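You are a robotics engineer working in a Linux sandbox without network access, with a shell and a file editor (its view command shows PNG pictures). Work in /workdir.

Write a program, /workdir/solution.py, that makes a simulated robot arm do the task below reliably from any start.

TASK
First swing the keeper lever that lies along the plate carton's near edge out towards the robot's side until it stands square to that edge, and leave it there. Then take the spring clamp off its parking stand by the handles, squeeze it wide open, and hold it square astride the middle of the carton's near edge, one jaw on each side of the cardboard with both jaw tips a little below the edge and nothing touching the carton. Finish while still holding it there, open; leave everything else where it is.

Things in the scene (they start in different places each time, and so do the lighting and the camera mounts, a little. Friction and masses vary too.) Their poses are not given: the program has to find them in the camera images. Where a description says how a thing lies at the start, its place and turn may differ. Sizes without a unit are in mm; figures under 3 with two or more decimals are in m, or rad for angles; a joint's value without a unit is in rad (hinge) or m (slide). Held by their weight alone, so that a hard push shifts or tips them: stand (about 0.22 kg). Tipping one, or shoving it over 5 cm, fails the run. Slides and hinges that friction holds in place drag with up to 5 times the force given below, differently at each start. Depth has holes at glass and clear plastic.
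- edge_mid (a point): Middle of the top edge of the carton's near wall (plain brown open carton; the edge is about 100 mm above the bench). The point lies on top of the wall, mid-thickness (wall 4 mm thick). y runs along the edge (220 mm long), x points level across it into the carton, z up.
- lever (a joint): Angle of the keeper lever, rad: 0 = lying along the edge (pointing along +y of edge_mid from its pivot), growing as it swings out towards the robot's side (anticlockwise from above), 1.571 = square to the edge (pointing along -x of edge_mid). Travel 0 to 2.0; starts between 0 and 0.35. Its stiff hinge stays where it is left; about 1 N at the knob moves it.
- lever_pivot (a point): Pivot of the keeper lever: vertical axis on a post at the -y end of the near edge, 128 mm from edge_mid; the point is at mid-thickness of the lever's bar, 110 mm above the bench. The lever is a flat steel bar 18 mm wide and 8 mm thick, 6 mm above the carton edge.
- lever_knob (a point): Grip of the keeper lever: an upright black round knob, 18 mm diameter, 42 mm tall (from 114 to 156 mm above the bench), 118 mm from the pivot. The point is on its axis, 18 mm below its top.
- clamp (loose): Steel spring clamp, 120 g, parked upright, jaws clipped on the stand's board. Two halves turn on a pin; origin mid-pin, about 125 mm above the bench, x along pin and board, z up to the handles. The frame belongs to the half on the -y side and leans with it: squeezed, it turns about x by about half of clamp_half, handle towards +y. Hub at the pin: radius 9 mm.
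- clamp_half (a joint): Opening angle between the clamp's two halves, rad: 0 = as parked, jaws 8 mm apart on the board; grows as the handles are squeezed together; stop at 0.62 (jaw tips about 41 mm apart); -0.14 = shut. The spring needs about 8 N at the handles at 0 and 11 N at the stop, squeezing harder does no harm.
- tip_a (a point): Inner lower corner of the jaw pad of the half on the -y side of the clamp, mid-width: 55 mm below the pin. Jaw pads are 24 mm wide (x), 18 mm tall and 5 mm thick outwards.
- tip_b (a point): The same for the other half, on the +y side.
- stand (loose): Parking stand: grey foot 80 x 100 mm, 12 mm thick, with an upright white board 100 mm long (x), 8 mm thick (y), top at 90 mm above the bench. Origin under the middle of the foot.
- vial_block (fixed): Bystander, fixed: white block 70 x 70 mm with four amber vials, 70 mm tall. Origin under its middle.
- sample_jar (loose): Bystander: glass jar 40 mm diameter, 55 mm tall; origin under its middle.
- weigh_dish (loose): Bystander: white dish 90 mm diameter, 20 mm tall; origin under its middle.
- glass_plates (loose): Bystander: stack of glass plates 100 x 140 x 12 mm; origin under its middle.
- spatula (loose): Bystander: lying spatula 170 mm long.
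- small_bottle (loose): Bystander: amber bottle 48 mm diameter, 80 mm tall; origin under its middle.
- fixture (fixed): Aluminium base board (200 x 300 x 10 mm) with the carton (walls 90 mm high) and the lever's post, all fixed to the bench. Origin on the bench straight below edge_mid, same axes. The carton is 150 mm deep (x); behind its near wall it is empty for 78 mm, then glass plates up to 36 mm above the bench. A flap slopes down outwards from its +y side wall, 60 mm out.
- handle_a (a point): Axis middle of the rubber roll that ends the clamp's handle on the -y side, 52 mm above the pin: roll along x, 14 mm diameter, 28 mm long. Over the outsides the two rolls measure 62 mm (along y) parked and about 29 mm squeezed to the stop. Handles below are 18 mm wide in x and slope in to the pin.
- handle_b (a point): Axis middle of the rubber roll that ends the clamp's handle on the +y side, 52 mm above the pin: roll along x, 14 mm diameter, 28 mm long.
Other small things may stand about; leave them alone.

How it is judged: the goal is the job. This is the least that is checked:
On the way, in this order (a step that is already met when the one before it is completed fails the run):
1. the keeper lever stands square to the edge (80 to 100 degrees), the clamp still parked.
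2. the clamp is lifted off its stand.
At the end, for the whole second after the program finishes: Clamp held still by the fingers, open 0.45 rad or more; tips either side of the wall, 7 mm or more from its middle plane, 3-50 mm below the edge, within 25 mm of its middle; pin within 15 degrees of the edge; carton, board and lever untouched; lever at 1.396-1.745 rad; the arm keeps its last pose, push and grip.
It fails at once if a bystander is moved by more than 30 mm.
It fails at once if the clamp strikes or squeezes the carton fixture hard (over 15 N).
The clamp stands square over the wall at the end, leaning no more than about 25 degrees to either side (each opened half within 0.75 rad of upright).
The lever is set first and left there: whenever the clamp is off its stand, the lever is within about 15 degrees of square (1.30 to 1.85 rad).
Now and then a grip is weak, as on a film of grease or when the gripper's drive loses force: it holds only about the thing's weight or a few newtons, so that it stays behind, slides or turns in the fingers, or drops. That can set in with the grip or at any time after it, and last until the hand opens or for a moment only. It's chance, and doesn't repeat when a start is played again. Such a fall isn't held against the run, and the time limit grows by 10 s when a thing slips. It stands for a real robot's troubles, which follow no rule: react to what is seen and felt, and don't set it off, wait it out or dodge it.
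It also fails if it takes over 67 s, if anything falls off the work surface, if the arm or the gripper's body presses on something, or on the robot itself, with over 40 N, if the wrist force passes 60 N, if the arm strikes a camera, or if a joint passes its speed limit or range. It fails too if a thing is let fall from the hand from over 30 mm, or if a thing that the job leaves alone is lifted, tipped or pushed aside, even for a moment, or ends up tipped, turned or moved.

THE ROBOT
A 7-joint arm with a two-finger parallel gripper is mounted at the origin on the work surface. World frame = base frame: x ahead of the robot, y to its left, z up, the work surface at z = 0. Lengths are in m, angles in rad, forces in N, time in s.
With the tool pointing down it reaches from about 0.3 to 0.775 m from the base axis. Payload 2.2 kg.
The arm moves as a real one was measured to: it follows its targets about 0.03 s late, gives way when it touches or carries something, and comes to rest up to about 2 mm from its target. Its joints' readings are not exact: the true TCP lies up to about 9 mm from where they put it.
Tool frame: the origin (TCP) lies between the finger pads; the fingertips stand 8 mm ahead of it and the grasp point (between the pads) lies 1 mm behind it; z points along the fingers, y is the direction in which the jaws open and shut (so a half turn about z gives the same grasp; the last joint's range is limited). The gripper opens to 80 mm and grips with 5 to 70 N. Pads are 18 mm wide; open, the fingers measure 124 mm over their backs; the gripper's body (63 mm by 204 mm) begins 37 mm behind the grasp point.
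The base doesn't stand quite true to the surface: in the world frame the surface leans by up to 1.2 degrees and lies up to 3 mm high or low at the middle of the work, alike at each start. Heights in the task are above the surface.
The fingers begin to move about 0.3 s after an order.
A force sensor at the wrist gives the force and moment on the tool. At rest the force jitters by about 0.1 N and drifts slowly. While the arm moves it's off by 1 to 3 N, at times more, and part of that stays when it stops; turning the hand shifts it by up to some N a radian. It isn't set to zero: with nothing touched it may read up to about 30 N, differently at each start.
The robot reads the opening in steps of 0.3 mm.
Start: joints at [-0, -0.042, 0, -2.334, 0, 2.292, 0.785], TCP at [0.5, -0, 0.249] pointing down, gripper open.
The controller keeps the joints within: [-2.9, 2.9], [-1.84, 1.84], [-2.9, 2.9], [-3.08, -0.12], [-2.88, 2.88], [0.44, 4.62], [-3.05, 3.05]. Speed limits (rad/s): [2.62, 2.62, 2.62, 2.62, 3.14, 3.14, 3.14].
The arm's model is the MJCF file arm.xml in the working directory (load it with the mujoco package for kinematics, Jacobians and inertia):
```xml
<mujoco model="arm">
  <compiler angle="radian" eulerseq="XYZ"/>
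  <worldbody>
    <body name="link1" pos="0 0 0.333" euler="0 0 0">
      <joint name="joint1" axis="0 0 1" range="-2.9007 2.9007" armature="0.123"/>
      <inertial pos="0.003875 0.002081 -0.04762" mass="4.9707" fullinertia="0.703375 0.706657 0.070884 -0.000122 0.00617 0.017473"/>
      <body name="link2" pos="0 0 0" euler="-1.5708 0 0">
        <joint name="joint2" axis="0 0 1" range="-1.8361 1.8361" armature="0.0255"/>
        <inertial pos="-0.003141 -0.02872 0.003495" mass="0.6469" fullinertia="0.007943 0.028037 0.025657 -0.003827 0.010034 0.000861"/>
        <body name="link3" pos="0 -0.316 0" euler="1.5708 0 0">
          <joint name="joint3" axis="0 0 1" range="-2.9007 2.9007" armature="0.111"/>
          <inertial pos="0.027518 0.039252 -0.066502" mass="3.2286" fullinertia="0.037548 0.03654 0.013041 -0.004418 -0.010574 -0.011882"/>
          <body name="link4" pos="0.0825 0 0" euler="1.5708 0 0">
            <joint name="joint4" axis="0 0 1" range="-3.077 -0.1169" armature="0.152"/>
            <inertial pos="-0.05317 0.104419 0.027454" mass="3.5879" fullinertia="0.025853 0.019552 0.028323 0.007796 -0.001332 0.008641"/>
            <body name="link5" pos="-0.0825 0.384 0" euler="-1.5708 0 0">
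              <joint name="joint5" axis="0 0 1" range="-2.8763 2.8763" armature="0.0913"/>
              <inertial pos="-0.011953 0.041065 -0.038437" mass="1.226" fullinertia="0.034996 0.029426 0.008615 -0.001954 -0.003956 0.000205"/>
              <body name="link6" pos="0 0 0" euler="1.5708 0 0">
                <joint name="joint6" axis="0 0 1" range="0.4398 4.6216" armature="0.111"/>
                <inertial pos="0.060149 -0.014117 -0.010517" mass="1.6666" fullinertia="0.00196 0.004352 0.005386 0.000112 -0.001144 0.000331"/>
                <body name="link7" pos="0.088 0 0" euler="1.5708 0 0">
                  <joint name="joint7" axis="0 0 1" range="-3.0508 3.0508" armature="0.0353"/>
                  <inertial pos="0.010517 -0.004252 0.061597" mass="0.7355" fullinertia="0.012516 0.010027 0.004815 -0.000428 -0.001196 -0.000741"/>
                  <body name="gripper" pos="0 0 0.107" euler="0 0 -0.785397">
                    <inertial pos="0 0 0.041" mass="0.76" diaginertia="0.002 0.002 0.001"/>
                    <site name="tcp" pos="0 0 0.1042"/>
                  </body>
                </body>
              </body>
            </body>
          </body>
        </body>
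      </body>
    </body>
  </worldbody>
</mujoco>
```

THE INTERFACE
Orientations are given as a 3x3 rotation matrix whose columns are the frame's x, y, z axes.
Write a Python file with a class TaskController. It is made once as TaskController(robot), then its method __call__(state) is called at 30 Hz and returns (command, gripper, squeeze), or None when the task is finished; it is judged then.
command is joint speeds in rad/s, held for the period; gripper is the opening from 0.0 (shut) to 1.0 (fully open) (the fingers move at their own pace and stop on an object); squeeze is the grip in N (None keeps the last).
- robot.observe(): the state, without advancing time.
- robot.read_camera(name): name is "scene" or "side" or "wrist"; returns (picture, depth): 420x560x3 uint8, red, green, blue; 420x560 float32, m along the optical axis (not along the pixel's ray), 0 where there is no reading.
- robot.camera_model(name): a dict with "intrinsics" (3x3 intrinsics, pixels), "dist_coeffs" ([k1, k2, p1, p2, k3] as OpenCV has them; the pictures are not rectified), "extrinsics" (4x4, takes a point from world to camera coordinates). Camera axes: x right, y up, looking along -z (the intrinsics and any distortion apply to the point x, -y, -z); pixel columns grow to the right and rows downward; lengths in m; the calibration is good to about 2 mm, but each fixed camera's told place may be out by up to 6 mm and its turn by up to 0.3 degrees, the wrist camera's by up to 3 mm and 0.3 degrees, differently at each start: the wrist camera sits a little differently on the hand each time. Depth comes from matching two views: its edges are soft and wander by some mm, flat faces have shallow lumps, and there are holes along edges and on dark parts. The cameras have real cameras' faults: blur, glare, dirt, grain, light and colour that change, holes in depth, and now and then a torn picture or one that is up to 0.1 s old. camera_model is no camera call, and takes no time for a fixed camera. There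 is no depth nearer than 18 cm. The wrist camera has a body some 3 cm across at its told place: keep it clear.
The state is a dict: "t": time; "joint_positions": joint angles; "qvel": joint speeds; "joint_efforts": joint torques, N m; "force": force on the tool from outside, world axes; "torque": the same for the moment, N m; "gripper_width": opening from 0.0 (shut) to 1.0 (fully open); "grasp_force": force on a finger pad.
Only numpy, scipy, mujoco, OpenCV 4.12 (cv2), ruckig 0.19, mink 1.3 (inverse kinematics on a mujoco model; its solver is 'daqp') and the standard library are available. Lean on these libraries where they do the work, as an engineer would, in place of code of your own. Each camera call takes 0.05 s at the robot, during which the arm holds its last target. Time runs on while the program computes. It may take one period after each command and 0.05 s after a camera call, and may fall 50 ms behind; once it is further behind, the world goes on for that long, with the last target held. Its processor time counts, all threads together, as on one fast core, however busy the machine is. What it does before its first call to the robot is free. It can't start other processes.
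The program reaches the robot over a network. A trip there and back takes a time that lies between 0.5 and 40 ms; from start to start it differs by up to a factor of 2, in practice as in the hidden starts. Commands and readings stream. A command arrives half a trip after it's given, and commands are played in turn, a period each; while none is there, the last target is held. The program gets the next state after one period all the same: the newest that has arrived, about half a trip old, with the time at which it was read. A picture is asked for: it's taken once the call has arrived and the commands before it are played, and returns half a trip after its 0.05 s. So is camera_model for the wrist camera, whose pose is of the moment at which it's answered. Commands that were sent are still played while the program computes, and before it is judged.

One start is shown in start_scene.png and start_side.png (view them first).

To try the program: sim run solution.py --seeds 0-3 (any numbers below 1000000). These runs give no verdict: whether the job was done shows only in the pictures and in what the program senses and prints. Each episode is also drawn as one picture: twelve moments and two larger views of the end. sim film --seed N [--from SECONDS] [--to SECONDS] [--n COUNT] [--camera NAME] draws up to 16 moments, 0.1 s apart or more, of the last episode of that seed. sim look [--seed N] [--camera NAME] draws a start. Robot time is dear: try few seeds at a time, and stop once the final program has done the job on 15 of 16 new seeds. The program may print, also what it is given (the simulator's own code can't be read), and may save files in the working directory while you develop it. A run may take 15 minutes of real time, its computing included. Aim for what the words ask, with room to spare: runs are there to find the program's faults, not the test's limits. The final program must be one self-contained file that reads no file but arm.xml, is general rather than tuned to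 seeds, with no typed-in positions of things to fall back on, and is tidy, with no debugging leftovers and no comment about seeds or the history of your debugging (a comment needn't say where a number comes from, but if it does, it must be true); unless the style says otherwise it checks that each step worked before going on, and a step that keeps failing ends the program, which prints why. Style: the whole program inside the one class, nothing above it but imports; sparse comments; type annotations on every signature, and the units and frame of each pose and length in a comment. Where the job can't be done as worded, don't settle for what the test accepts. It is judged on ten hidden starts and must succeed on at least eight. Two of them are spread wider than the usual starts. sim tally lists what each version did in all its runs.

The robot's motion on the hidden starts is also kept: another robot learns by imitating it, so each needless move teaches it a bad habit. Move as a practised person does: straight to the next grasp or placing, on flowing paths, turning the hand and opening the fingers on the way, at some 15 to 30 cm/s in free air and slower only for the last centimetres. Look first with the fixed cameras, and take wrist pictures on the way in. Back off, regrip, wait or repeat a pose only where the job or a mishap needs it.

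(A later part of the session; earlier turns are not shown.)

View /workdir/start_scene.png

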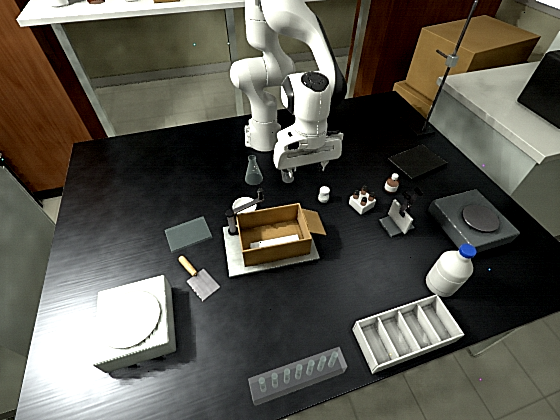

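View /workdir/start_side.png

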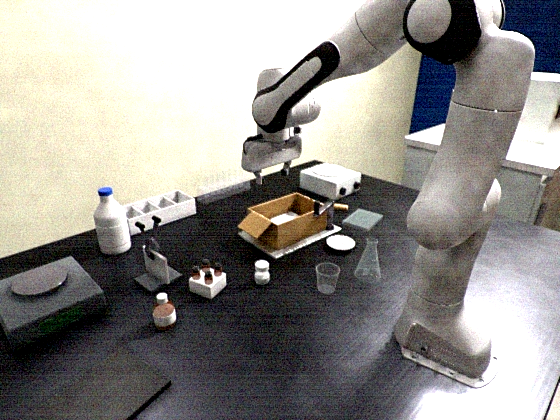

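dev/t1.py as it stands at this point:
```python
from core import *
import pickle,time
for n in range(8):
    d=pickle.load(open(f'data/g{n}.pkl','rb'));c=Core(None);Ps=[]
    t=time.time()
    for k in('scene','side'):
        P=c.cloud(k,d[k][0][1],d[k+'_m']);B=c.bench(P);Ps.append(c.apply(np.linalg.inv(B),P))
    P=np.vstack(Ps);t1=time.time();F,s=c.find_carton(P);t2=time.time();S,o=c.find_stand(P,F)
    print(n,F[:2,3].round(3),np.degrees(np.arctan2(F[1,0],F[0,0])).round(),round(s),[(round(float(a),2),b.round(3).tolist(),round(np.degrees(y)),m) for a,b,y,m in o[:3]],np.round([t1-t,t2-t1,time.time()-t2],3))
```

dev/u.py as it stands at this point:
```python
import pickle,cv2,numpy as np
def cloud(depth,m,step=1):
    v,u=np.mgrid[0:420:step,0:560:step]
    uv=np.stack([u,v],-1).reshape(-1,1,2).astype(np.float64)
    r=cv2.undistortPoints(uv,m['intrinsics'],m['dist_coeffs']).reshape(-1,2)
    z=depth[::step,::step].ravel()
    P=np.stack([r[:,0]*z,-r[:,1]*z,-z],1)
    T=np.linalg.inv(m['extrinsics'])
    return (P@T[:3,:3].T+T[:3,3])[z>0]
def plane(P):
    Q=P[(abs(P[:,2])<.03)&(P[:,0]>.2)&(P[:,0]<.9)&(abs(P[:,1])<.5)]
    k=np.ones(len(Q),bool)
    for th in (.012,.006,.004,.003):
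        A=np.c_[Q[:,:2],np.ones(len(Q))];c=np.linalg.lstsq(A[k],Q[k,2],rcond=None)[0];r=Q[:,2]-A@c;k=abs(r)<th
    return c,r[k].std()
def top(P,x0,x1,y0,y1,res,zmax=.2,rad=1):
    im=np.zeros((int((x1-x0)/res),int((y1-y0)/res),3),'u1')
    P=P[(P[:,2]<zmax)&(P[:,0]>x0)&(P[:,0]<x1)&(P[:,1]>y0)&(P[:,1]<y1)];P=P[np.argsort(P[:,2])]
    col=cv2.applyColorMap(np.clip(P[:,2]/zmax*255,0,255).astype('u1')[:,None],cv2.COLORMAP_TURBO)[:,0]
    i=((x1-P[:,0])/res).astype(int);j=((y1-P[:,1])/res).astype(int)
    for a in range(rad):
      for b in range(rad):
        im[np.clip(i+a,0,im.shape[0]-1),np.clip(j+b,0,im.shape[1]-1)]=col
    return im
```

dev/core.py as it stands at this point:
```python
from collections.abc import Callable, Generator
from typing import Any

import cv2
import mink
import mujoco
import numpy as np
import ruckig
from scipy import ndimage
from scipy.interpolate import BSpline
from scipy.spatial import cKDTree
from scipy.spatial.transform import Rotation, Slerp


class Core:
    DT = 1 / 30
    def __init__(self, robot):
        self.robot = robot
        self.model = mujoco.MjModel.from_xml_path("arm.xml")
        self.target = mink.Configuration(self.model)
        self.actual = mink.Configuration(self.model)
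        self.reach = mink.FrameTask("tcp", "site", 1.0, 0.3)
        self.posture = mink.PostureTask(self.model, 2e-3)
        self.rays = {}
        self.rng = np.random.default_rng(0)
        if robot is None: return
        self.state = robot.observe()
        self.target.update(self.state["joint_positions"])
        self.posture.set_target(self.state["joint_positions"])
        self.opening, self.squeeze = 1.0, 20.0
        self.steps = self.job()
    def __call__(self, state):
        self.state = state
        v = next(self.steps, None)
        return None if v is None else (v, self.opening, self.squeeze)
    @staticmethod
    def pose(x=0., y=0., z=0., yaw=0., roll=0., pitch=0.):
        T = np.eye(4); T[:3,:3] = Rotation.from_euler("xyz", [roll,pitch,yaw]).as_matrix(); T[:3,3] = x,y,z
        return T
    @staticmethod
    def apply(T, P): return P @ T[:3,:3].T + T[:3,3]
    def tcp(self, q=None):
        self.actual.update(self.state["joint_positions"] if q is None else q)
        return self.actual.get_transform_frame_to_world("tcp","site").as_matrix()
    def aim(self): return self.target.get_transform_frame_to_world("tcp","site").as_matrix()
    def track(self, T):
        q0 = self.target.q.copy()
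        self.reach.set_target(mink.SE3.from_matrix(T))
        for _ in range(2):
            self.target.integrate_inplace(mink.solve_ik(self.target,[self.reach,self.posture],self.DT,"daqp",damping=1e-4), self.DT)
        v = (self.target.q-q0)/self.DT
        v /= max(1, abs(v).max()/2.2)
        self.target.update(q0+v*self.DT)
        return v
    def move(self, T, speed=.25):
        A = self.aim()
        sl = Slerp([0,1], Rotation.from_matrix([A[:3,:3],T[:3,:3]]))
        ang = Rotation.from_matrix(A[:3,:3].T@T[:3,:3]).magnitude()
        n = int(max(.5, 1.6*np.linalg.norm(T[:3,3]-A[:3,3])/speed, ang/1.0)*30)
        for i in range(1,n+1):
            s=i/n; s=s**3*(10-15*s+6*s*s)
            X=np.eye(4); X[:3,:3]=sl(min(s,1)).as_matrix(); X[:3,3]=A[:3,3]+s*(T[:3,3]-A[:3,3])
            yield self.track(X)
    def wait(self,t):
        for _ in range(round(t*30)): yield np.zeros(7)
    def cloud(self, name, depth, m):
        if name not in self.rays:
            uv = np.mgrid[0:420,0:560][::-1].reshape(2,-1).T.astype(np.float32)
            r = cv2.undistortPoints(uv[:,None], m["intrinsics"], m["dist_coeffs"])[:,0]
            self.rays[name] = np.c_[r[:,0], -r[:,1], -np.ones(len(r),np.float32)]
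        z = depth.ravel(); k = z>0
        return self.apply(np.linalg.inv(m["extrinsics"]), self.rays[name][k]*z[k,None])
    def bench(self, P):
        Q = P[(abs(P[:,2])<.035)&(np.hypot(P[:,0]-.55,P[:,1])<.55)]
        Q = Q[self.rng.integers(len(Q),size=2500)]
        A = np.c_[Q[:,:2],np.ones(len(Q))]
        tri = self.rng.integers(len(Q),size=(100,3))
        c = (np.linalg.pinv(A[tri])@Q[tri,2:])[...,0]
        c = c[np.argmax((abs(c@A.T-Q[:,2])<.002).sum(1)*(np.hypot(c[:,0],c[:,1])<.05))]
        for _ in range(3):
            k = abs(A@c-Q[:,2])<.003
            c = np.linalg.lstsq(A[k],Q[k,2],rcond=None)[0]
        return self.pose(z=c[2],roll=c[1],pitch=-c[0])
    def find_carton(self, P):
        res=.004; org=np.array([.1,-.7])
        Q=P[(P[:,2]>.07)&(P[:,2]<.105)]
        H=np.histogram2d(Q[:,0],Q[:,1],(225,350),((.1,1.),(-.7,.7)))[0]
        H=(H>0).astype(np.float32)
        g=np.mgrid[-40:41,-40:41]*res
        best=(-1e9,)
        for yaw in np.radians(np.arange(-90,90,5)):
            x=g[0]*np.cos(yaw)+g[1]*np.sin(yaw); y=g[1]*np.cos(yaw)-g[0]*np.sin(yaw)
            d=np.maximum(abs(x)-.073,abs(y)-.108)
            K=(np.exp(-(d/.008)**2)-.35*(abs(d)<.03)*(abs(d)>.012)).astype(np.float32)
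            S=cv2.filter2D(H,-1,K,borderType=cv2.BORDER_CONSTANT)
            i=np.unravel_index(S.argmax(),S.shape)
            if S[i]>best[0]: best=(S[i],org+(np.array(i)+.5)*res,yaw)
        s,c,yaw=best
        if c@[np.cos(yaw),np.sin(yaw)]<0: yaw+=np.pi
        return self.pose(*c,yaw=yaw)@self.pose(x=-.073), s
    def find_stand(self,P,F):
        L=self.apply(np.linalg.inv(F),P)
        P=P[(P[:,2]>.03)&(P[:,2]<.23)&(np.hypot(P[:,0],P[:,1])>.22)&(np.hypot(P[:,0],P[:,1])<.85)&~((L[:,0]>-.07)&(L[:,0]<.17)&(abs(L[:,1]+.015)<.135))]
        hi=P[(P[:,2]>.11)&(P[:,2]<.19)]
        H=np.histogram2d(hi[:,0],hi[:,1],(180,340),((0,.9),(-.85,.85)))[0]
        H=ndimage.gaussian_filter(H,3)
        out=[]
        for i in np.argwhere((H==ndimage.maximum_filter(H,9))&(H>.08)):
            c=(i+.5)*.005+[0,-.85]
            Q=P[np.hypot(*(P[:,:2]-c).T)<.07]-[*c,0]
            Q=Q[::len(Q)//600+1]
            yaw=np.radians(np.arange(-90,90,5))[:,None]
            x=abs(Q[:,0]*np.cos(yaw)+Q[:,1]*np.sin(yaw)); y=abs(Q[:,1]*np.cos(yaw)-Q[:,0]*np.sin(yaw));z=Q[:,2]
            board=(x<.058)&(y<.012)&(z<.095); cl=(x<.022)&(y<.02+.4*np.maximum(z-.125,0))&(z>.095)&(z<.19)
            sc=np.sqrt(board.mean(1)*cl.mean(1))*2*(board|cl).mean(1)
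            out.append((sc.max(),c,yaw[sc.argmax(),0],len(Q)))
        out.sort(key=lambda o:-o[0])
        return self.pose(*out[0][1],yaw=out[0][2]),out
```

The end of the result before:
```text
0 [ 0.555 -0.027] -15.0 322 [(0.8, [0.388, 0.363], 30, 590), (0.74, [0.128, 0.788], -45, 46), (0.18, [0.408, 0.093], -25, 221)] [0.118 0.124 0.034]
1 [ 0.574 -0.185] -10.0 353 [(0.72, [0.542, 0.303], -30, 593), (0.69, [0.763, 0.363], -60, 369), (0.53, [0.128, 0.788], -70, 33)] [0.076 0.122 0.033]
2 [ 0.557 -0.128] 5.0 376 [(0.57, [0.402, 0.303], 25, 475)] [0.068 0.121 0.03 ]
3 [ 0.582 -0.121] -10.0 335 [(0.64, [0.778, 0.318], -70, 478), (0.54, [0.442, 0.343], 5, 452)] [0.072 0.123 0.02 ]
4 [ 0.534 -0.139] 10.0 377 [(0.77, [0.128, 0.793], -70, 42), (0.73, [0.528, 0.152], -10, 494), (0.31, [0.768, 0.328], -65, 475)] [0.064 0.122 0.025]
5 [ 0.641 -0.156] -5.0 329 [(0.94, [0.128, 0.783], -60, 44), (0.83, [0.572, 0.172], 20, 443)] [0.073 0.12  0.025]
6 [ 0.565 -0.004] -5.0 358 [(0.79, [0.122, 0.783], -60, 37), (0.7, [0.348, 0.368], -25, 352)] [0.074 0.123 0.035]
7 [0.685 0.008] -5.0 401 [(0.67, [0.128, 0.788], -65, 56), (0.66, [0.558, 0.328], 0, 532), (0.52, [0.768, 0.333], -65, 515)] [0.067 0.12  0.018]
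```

```bash
cd /workdir; sed -i 's|sc=np.sqrt(board.mean(1)\*cl.mean(1))\*2\*(board\|cl).mean(1)|sc=np.sqrt(board.mean(1)*cl.mean(1))*2*(board\|cl).mean(1)*np.exp(-30*(z>.195).mean())*min(1,len(Q)/200)|; s|(np.hypot(P\[:,0\],P\[:,1\])<.85)|(np.hypot(P[:,0],P[:,1])<.95)|' dev/core.py; OMP_NUM_THREADS=1 python dev/t1.py
cat > dev/col_tail.py <<'E'

import pickle,os
class TaskController(Core):
    def snap(self,tag,cams=('wrist',)):
        for c in cams:
            im=self.robot.read_camera(c);m=self.robot.camera_model(c)
            self.d[tag,c]=(im,m,self.robot.observe(),self.aim())
    def job(self):
        self.d={};Ps=[]
        self.snap('start',('scene','side','wrist'))
        for k in('scene','side'):
            im,m,*_=self.d['start',k]
            P=self.cloud(k,im[1],m);B=self.bench(P);Ps.append(self.apply(np.linalg.inv(B),P))
        P=np.vstack(Ps);F,s=self.find_carton(P);S,o=self.find_stand(P,F)
        self.d['F']=F;self.d['S']=S
        D=self.pose(roll=np.pi)
        yield from self.move(F@self.pose(-.02,-.012,.275,yaw=-np.pi/2)@D)
        yield from self.wait(.3);self.snap('knob');self.snap('knob2')
        yield from self.move(S@self.pose(0,0,.30)@D)
        yield from self.wait(.3);self.snap('clamp');self.snap('clamp2')
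        yield from self.move(S@self.pose(.04,0,.23)@D)
        yield from self.wait(.3);self.snap('near')
        yield from self.move(S@self.pose(.0,0,.13,pitch=.7)@self.pose(z=.16)@D)
        yield from self.wait(.3);self.snap('obl')
        pickle.dump(self.d,open('/workdir/data/w%d.pkl'%int(F[0,3]*1000),'wb'));print(F[:2,3])
E
cat dev/core.py dev/col_tail.py > dev/col.py
```

```text
0 [ 0.555 -0.027] -15.0 322 [(0.8, [0.388, 0.363], 30, 590), (0.03, [0.408, 0.093], -25, 221), (0.02, [0.832, 0.328], -55, 536)] [0.079 0.129 0.037]
1 [ 0.574 -0.185] -10.0 353 [(0.72, [0.542, 0.303], -30, 593), (0.02, [0.772, 0.382], -80, 543), (0.0, [0.128, 0.788], -70, 33)] [0.082 0.128 0.02 ]
2 [ 0.557 -0.128] 5.0 376 [(0.57, [0.402, 0.303], 25, 475), (0.03, [0.842, 0.298], 0, 503), (0.02, [0.812, 0.328], -65, 514)] [0.077 0.14  0.042]
3 [ 0.582 -0.121] -10.0 335 [(0.54, [0.442, 0.343], 5, 452), (0.02, [0.788, 0.328], -85, 544)] [0.087 0.152 0.039]
4 [ 0.534 -0.139] 10.0 377 [(0.73, [0.528, 0.152], -10, 494), (0.16, [0.128, 0.793], -70, 43), (0.02, [0.768, 0.333], -80, 522)] [0.078 0.132 0.032]
5 [ 0.641 -0.156] -5.0 329 [(0.83, [0.572, 0.172], 20, 443), (0.21, [0.128, 0.783], -60, 44), (0.03, [0.838, 0.343], -30, 519)] [0.074 0.122 0.042]
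6 [ 0.565 -0.004] -5.0 358 [(0.7, [0.348, 0.368], -25, 352), (0.02, [0.848, 0.368], -35, 513), (0.01, [0.122, 0.783], -60, 37)] [0.082 0.141 0.034]
7 [0.685 0.008] -5.0 401 [(0.66, [0.558, 0.328], 0, 532), (0.02, [0.778, 0.343], -75, 591), (0.02, [0.818, 0.313], 10, 559)] [0.08  0.132 0.02 ]
```

```bash
cd /workdir; sim run dev/col.py --seeds 0-1;  sim run dev/col.py --seeds 5; ls data pics; cat > dev/v3.py <<'E'
from u import *
import glob
from core import Core
rows=[];rows2=[];c=Core(None)
for f in sorted(glob.glob('data/w*.pkl')):
    d=pickle.load(open(f,'rb'))
    rows.append(np.hstack([d[t,'wrist'][0][0][...,::-1] for t in('knob','clamp','near','obl')]))
    rows2.append(np.hstack([cv2.applyColorMap(np.clip((d[t,'wrist'][0][1]-.1)/.4*255,0,255).astype('u1'),cv2.COLORMAP_TURBO) for t in('knob','clamp','near','obl')]))
    for t in ('start','knob','clamp','near','obl'):
        im,m,st,aim=d[t,'wrist'];T=c.tcp(st['joint_positions']);X=np.linalg.inv(T)@np.linalg.inv(m['extrinsics'])
        from scipy.spatial.transform import Rotation as R
        B=c.bench(cloud(im[1],m,2))
        print(t,(X[:3,3]*1e3).round(2),R.from_matrix(X[:3,:3]).as_euler('xyz',degrees=True).round(2),'err',((T-aim)[:3,3]*1e3).round(1),'n',B[:3,2].round(4),st['force'].round(1),st['torque'].round(2),st['t'])
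cv2.imwrite('pics/a.png',np.vstack(rows));cv2.imwrite('pics/b.png',np.vstack(rows2))
E
python dev/v3.py
```

View /workdir/pics/a.png

View /workdir/pics/b.png

```text
seed 0: ran (9.26 s, 0.34 s of it while the program computed)
  peaks (forces smoothed over 0.04 s; joint_speed as a share of its limit): {'wrist_N': 4.46, 'joint_speed': 0.89}
  printed:
    [ 0.55548741 -0.02710621]
seed 1: ran (8.04 s, 0.29 s of it while the program computed)
  peaks (forces smoothed over 0.04 s; joint_speed as a share of its limit): {'wrist_N': 4.46, 'joint_speed': 0.89}
  printed:
    [ 0.53410903 -0.13867632]
seed 0 drawn, picture: /workdir/pics/film_10_0.png
seed 1 drawn, picture: /workdir/pics/film_10_1.png
2 run
seed 5: ran (8.92 s, 0.17 s of it while the program computed)
  peaks (forces smoothed over 0.04 s; joint_speed as a share of its limit): {'wrist_N': 4.39, 'joint_speed': 0.68}
  printed:
    [ 0.56527779 -0.00363763]
seed 5 drawn, picture: /workdir/pics/film_11_5.png
1 run
data:
g0.pkl
g1.pkl
g2.pkl
g3.pkl
g4.pkl
g5.pkl
g6.pkl
g7.pkl
w534.pkl
w555.pkl
w565.pkl

pics:
a.png
b.png
c.png
film_10_0.png
film_10_1.png
film_11_5.png
start [ 71.74 -12.81 -84.45] [1.6095e+02 3.0000e-02 8.9960e+01] err [ 0. -0.  0.] n [ 0.0242 -0.0128  0.9996] [  2.1 -14.5  -6.6] [-0.05  0.1  -0.22] 0.2083
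knob [ 71.74 -12.8  -84.45] [1.6095e+02 3.0000e-02 8.9960e+01] err [ 0.  -0.6 -0. ] n [ 0.0237 -0.0162  0.9996] [  1.2 -14.3  -6.6] [ 0.04 -0.05  0.03] 2.25
clamp [ 71.74 -12.8  -84.45] [1.6095e+02 3.0000e-02 8.9960e+01] err [-0.   0.2 -0.2] n [ 0.0222 -0.0099  0.9997] [  2.2 -14.1  -6.8] [-0.03  0.08 -0.2 ] 4.6833
near [ 71.74 -12.81 -84.45] [1.6095e+02 3.0000e-02 8.9960e+01] err [ 0.  -0.3 -0.9] n [ 0.0221 -0.0111  0.9997] [  2.3 -14.5  -7.7] [-0.06  0.08 -0.2 ] 5.65
obl [ 71.74 -12.8  -84.45] [1.6095e+02 3.0000e-02 8.9960e+01] err [0.4 0.3 2.3] n [ 0.0232 -0.0082  0.9997] [  2.3 -14.7  -5.9] [-0.3  -0.89 -0.14] 6.7333
start [ 71.74 -12.78 -84.44] [1.6095e+02 3.0000e-02 8.9960e+01] err [0. 0. 0.] n [ 0.0232 -0.0159  0.9996] [  7.6  15.1 -25.7] [ 0.26 -0.21 -0.04] 0.2
knob [ 71.74 -12.8  -84.45] [1.6095e+02 3.0000e-02 8.9960e+01] err [ 0.1 -0.  -0.1] n [ 0.0198 -0.0122  0.9997] [  8.2  14.  -26.2] [ 0.57 -0.09  0.17] 2.725
clamp [ 71.74 -12.8  -84.44] [1.6095e+02 3.0000e-02 8.9960e+01] err [-0.1 -0.1 -0.2] n [ 0.0195 -0.0086  0.9998] [  7.6  15.1 -25.7] [ 0.23 -0.29 -0.09] 5.9167
near [ 71.74 -12.79 -84.44] [1.6095e+02 3.0000e-02 8.9960e+01] err [ 0.1 -0.3 -0.9] n [ 0.0203 -0.0106  0.9997] [  7.4  15.3 -25.9] [ 0.25 -0.31 -0.1 ] 6.875
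obl [ 71.75 -12.8  -84.45] [1.6095e+02 3.0000e-02 8.9960e+01] err [0.4 0.5 2.5] n [ 0.0172 -0.0064  0.9998] [  7.4  15.8 -24.9] [ 0.92 -1.51 -0.34] 7.95
start [ 71.74 -12.81 -84.44] [1.6095e+02 3.0000e-02 8.9960e+01] err [ 0. -0.  0.] n [ 0.0226 -0.011   0.9997] [  3.3 -18.   -3.2] [-1.23 -0.29  0.28] 0.2083
knob [ 71.75 -12.8  -84.45] [1.6095e+02 3.0000e-02 8.9960e+01] err [ 0.2 -0.1 -0.1] n [ 0.0246 -0.0116  0.9996] [  3.7 -18.5  -3.6] [-1.21 -0.15 -0.75] 2.3917
clamp [ 71.74 -12.8  -84.44] [1.6095e+02 3.0000e-02 8.9960e+01] err [-0.   0.  -0.1] n [ 0.017  -0.0041  0.9998] [  4.  -18.1  -3.2] [-1.28 -0.29  0.01] 5.5917
near [ 71.75 -12.8  -84.44] [1.6095e+02 3.0000e-02 8.9960e+01] err [ 0.3 -0.2 -0.4] n [ 0.0189 -0.0054  0.9998] [  4.  -19.   -3.9] [-1.27 -0.29  0.02] 6.5583
obl [ 71.74 -12.81 -84.45] [1.6095e+02 3.0000e-02 8.9960e+01] err [ 0.7 -1.  -0.6] n [ 0.0238 -0.0037  0.9997] [  4.6 -19.   -4.1] [-1.16 -1.27  0.56] 7.6083
```

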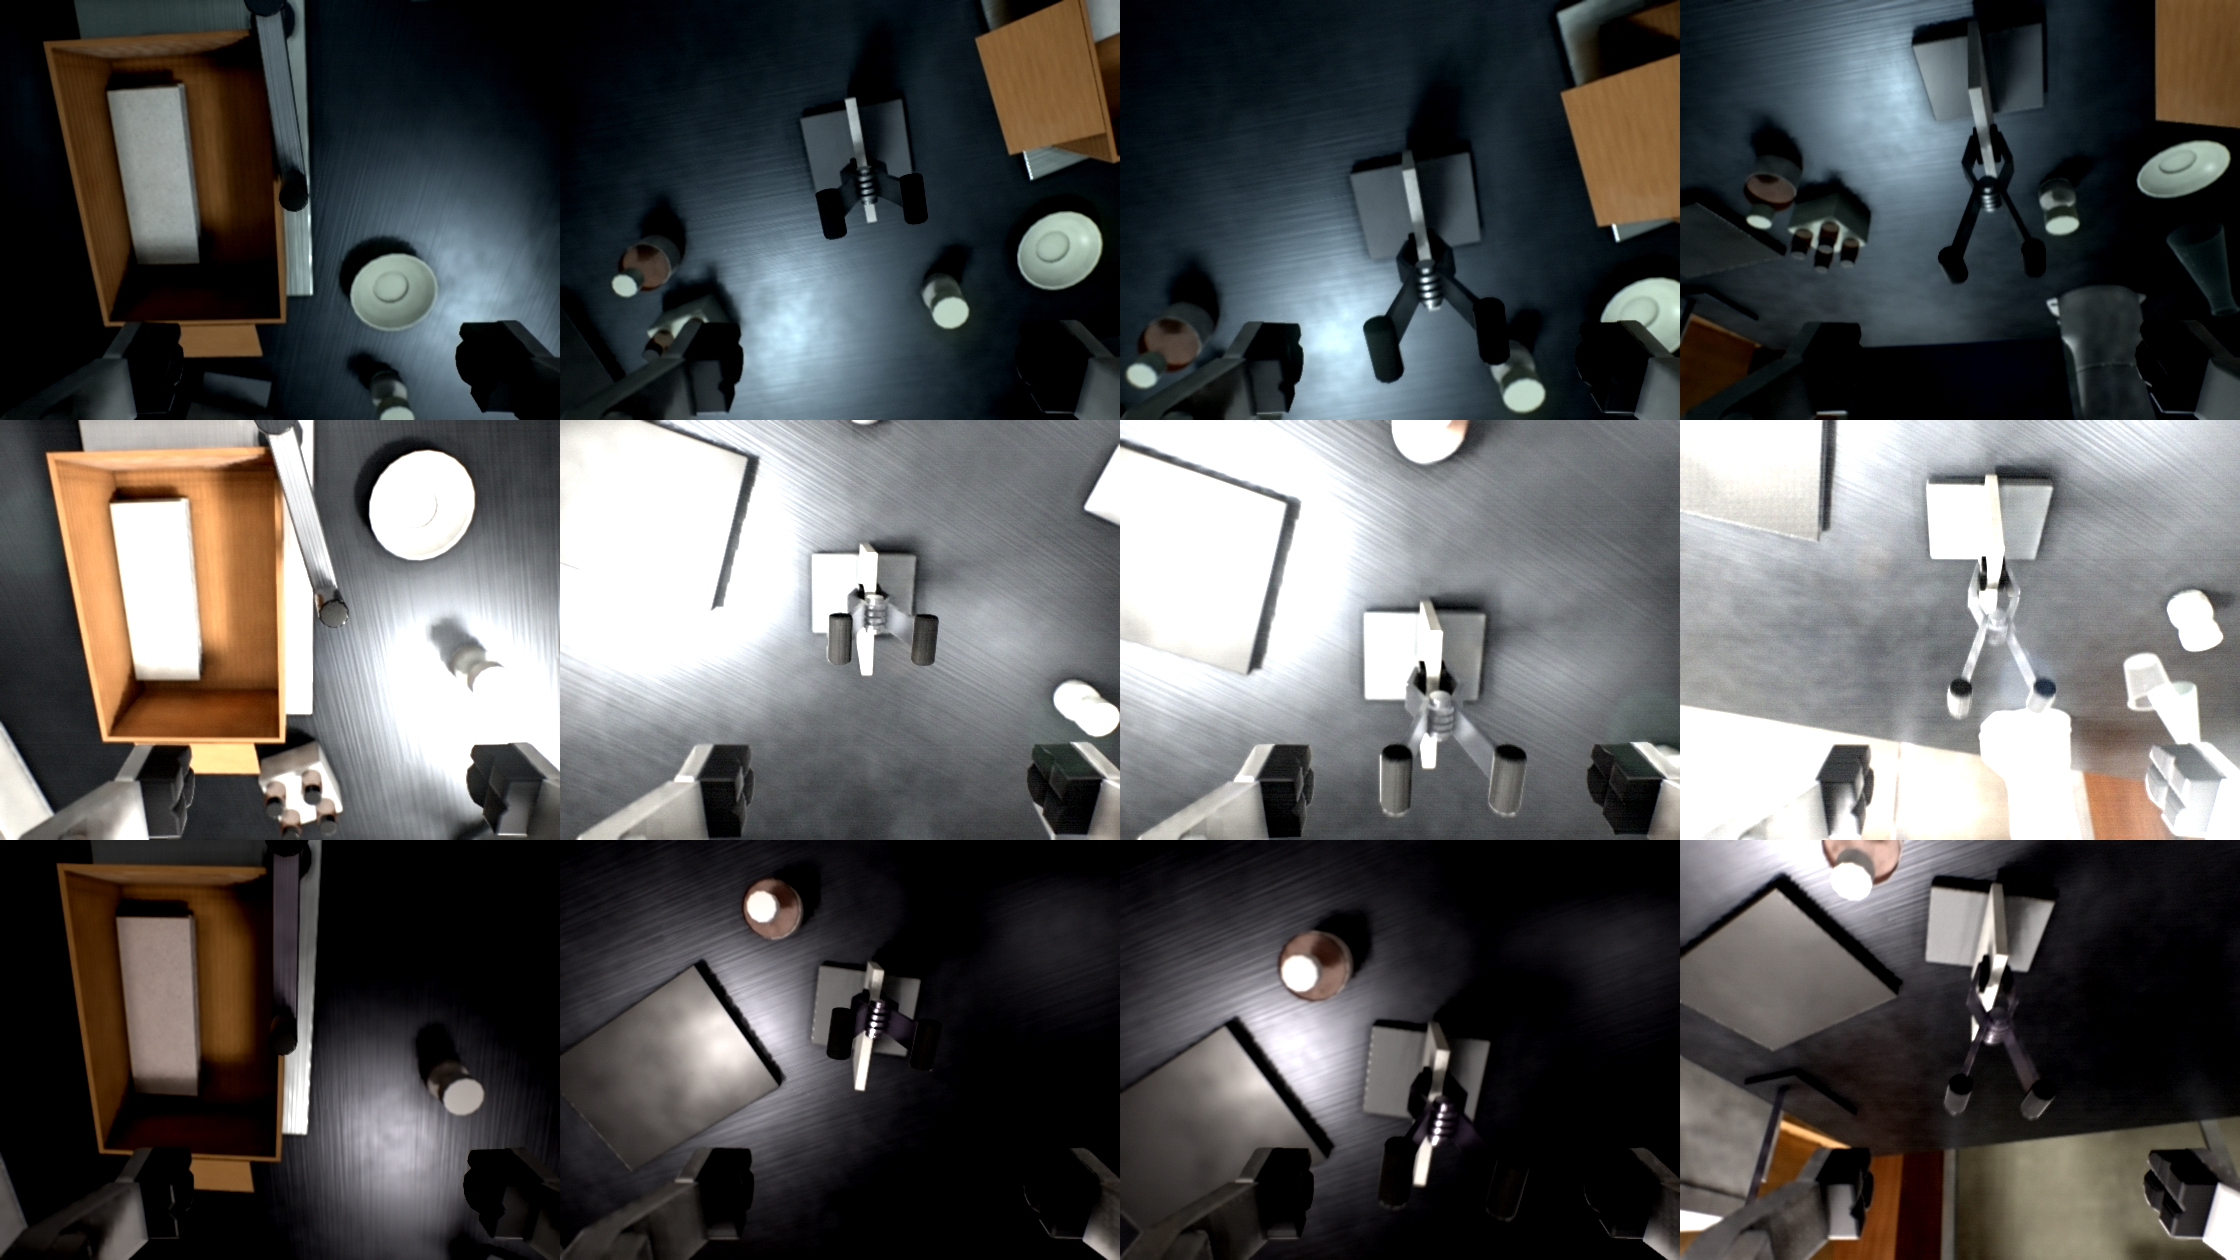

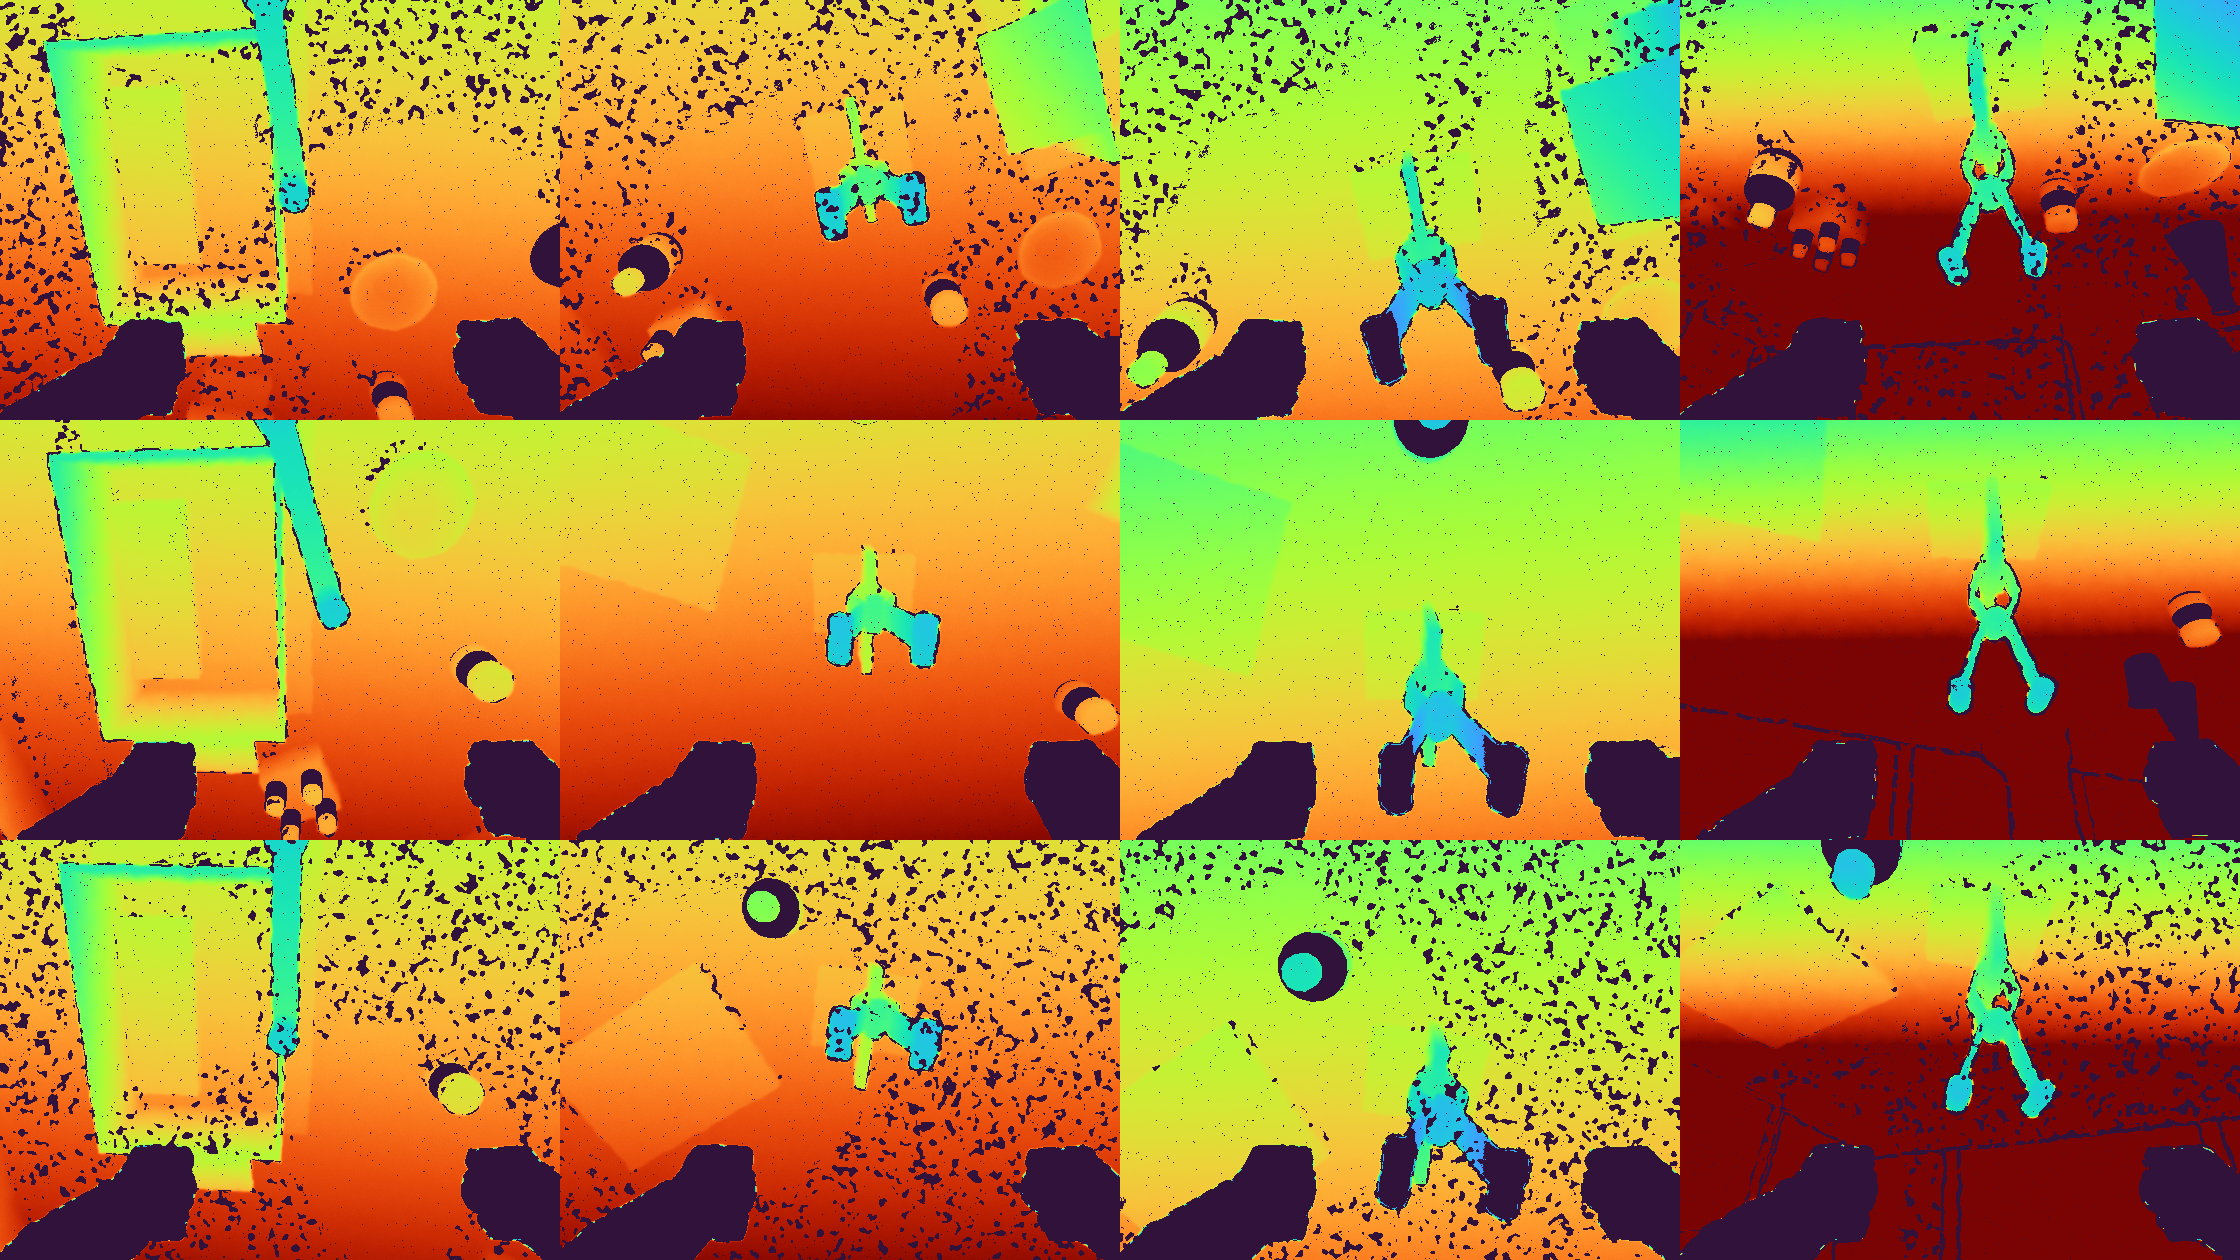

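```bash
cd /workdir; cat > dev/v4.py <<'E'
from u import *
import glob
from core import Core
c=Core(None)
def proj(P,a,b,ra,rb,col,res,cr):
    im=np.zeros((round((rb[1]-rb[0])/res),round((ra[1]-ra[0])/res),3),'u1')
    for g in np.arange(-.3,.3,.01):
        w=70 if abs(round(g*100))%5==0 else 35
        if ra[0]<g<ra[1]-res: im[:,int((g-ra[0])/res)]=w
        if rb[0]+res<g<rb[1]: im[int((rb[1]-g)/res)]=w
    P=P[(P[:,a]>ra[0])&(P[:,a]<ra[1]-res)&(P[:,b]>rb[0]+res)&(P[:,b]<rb[1])];P=P[np.argsort(P[:,col])]
    cc=cv2.applyColorMap(np.clip((P[:,col]-cr[0])/(cr[1]-cr[0])*255,0,255).astype('u1')[:,None],cv2.COLORMAP_TURBO)[:,0]
    im[((rb[1]-P[:,b])/res).astype(int),((P[:,a]-ra[0])/res).astype(int)]=cc
    return im
if __name__=='__main__':
  d=pickle.load(open('data/w555.pkl','rb'))
  ims=[]
  for t in('clamp','obl'):
    im,m,*_=d[t,'wrist'];P=cloud(im[1],m);P=c.apply(np.linalg.inv(c.bench(P)@d['S']),P);P=P[(abs(P[:,0])<.07)&(abs(P[:,1])<.07)]
    ims+=[proj(P,1,2,(-.06,.06),(0,.2),0,.0003,(-.05,.05)),proj(P,0,2,(-.06,.06),(0,.2),1,.0003,(-.05,.05))]
  cv2.imwrite('pics/a.png',np.hstack(ims))
  im,m,*_=d['knob','wrist'];P=cloud(im[1],m);P=c.apply(np.linalg.inv(c.bench(P)@d['F']),P)
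  cv2.imwrite('pics/b.png',np.hstack([proj(P,0,1,(-.1,.2),(-.2,.2),2,.0005,(0,.16)),np.vstack([proj(P[abs(P[:,1])<.09],0,2,(-.2,.2),(-.02,.18),1,.0005,(-.1,.1)),proj(P[(P[:,0]>-.06)&(P[:,0]<.13)],1,2,(-.2,.2),(-.02,.18),0,.0005,(-.05,.15))])]))
E
python dev/v4.py
```

View /workdir/pics/a.png

View /workdir/pics/b.png

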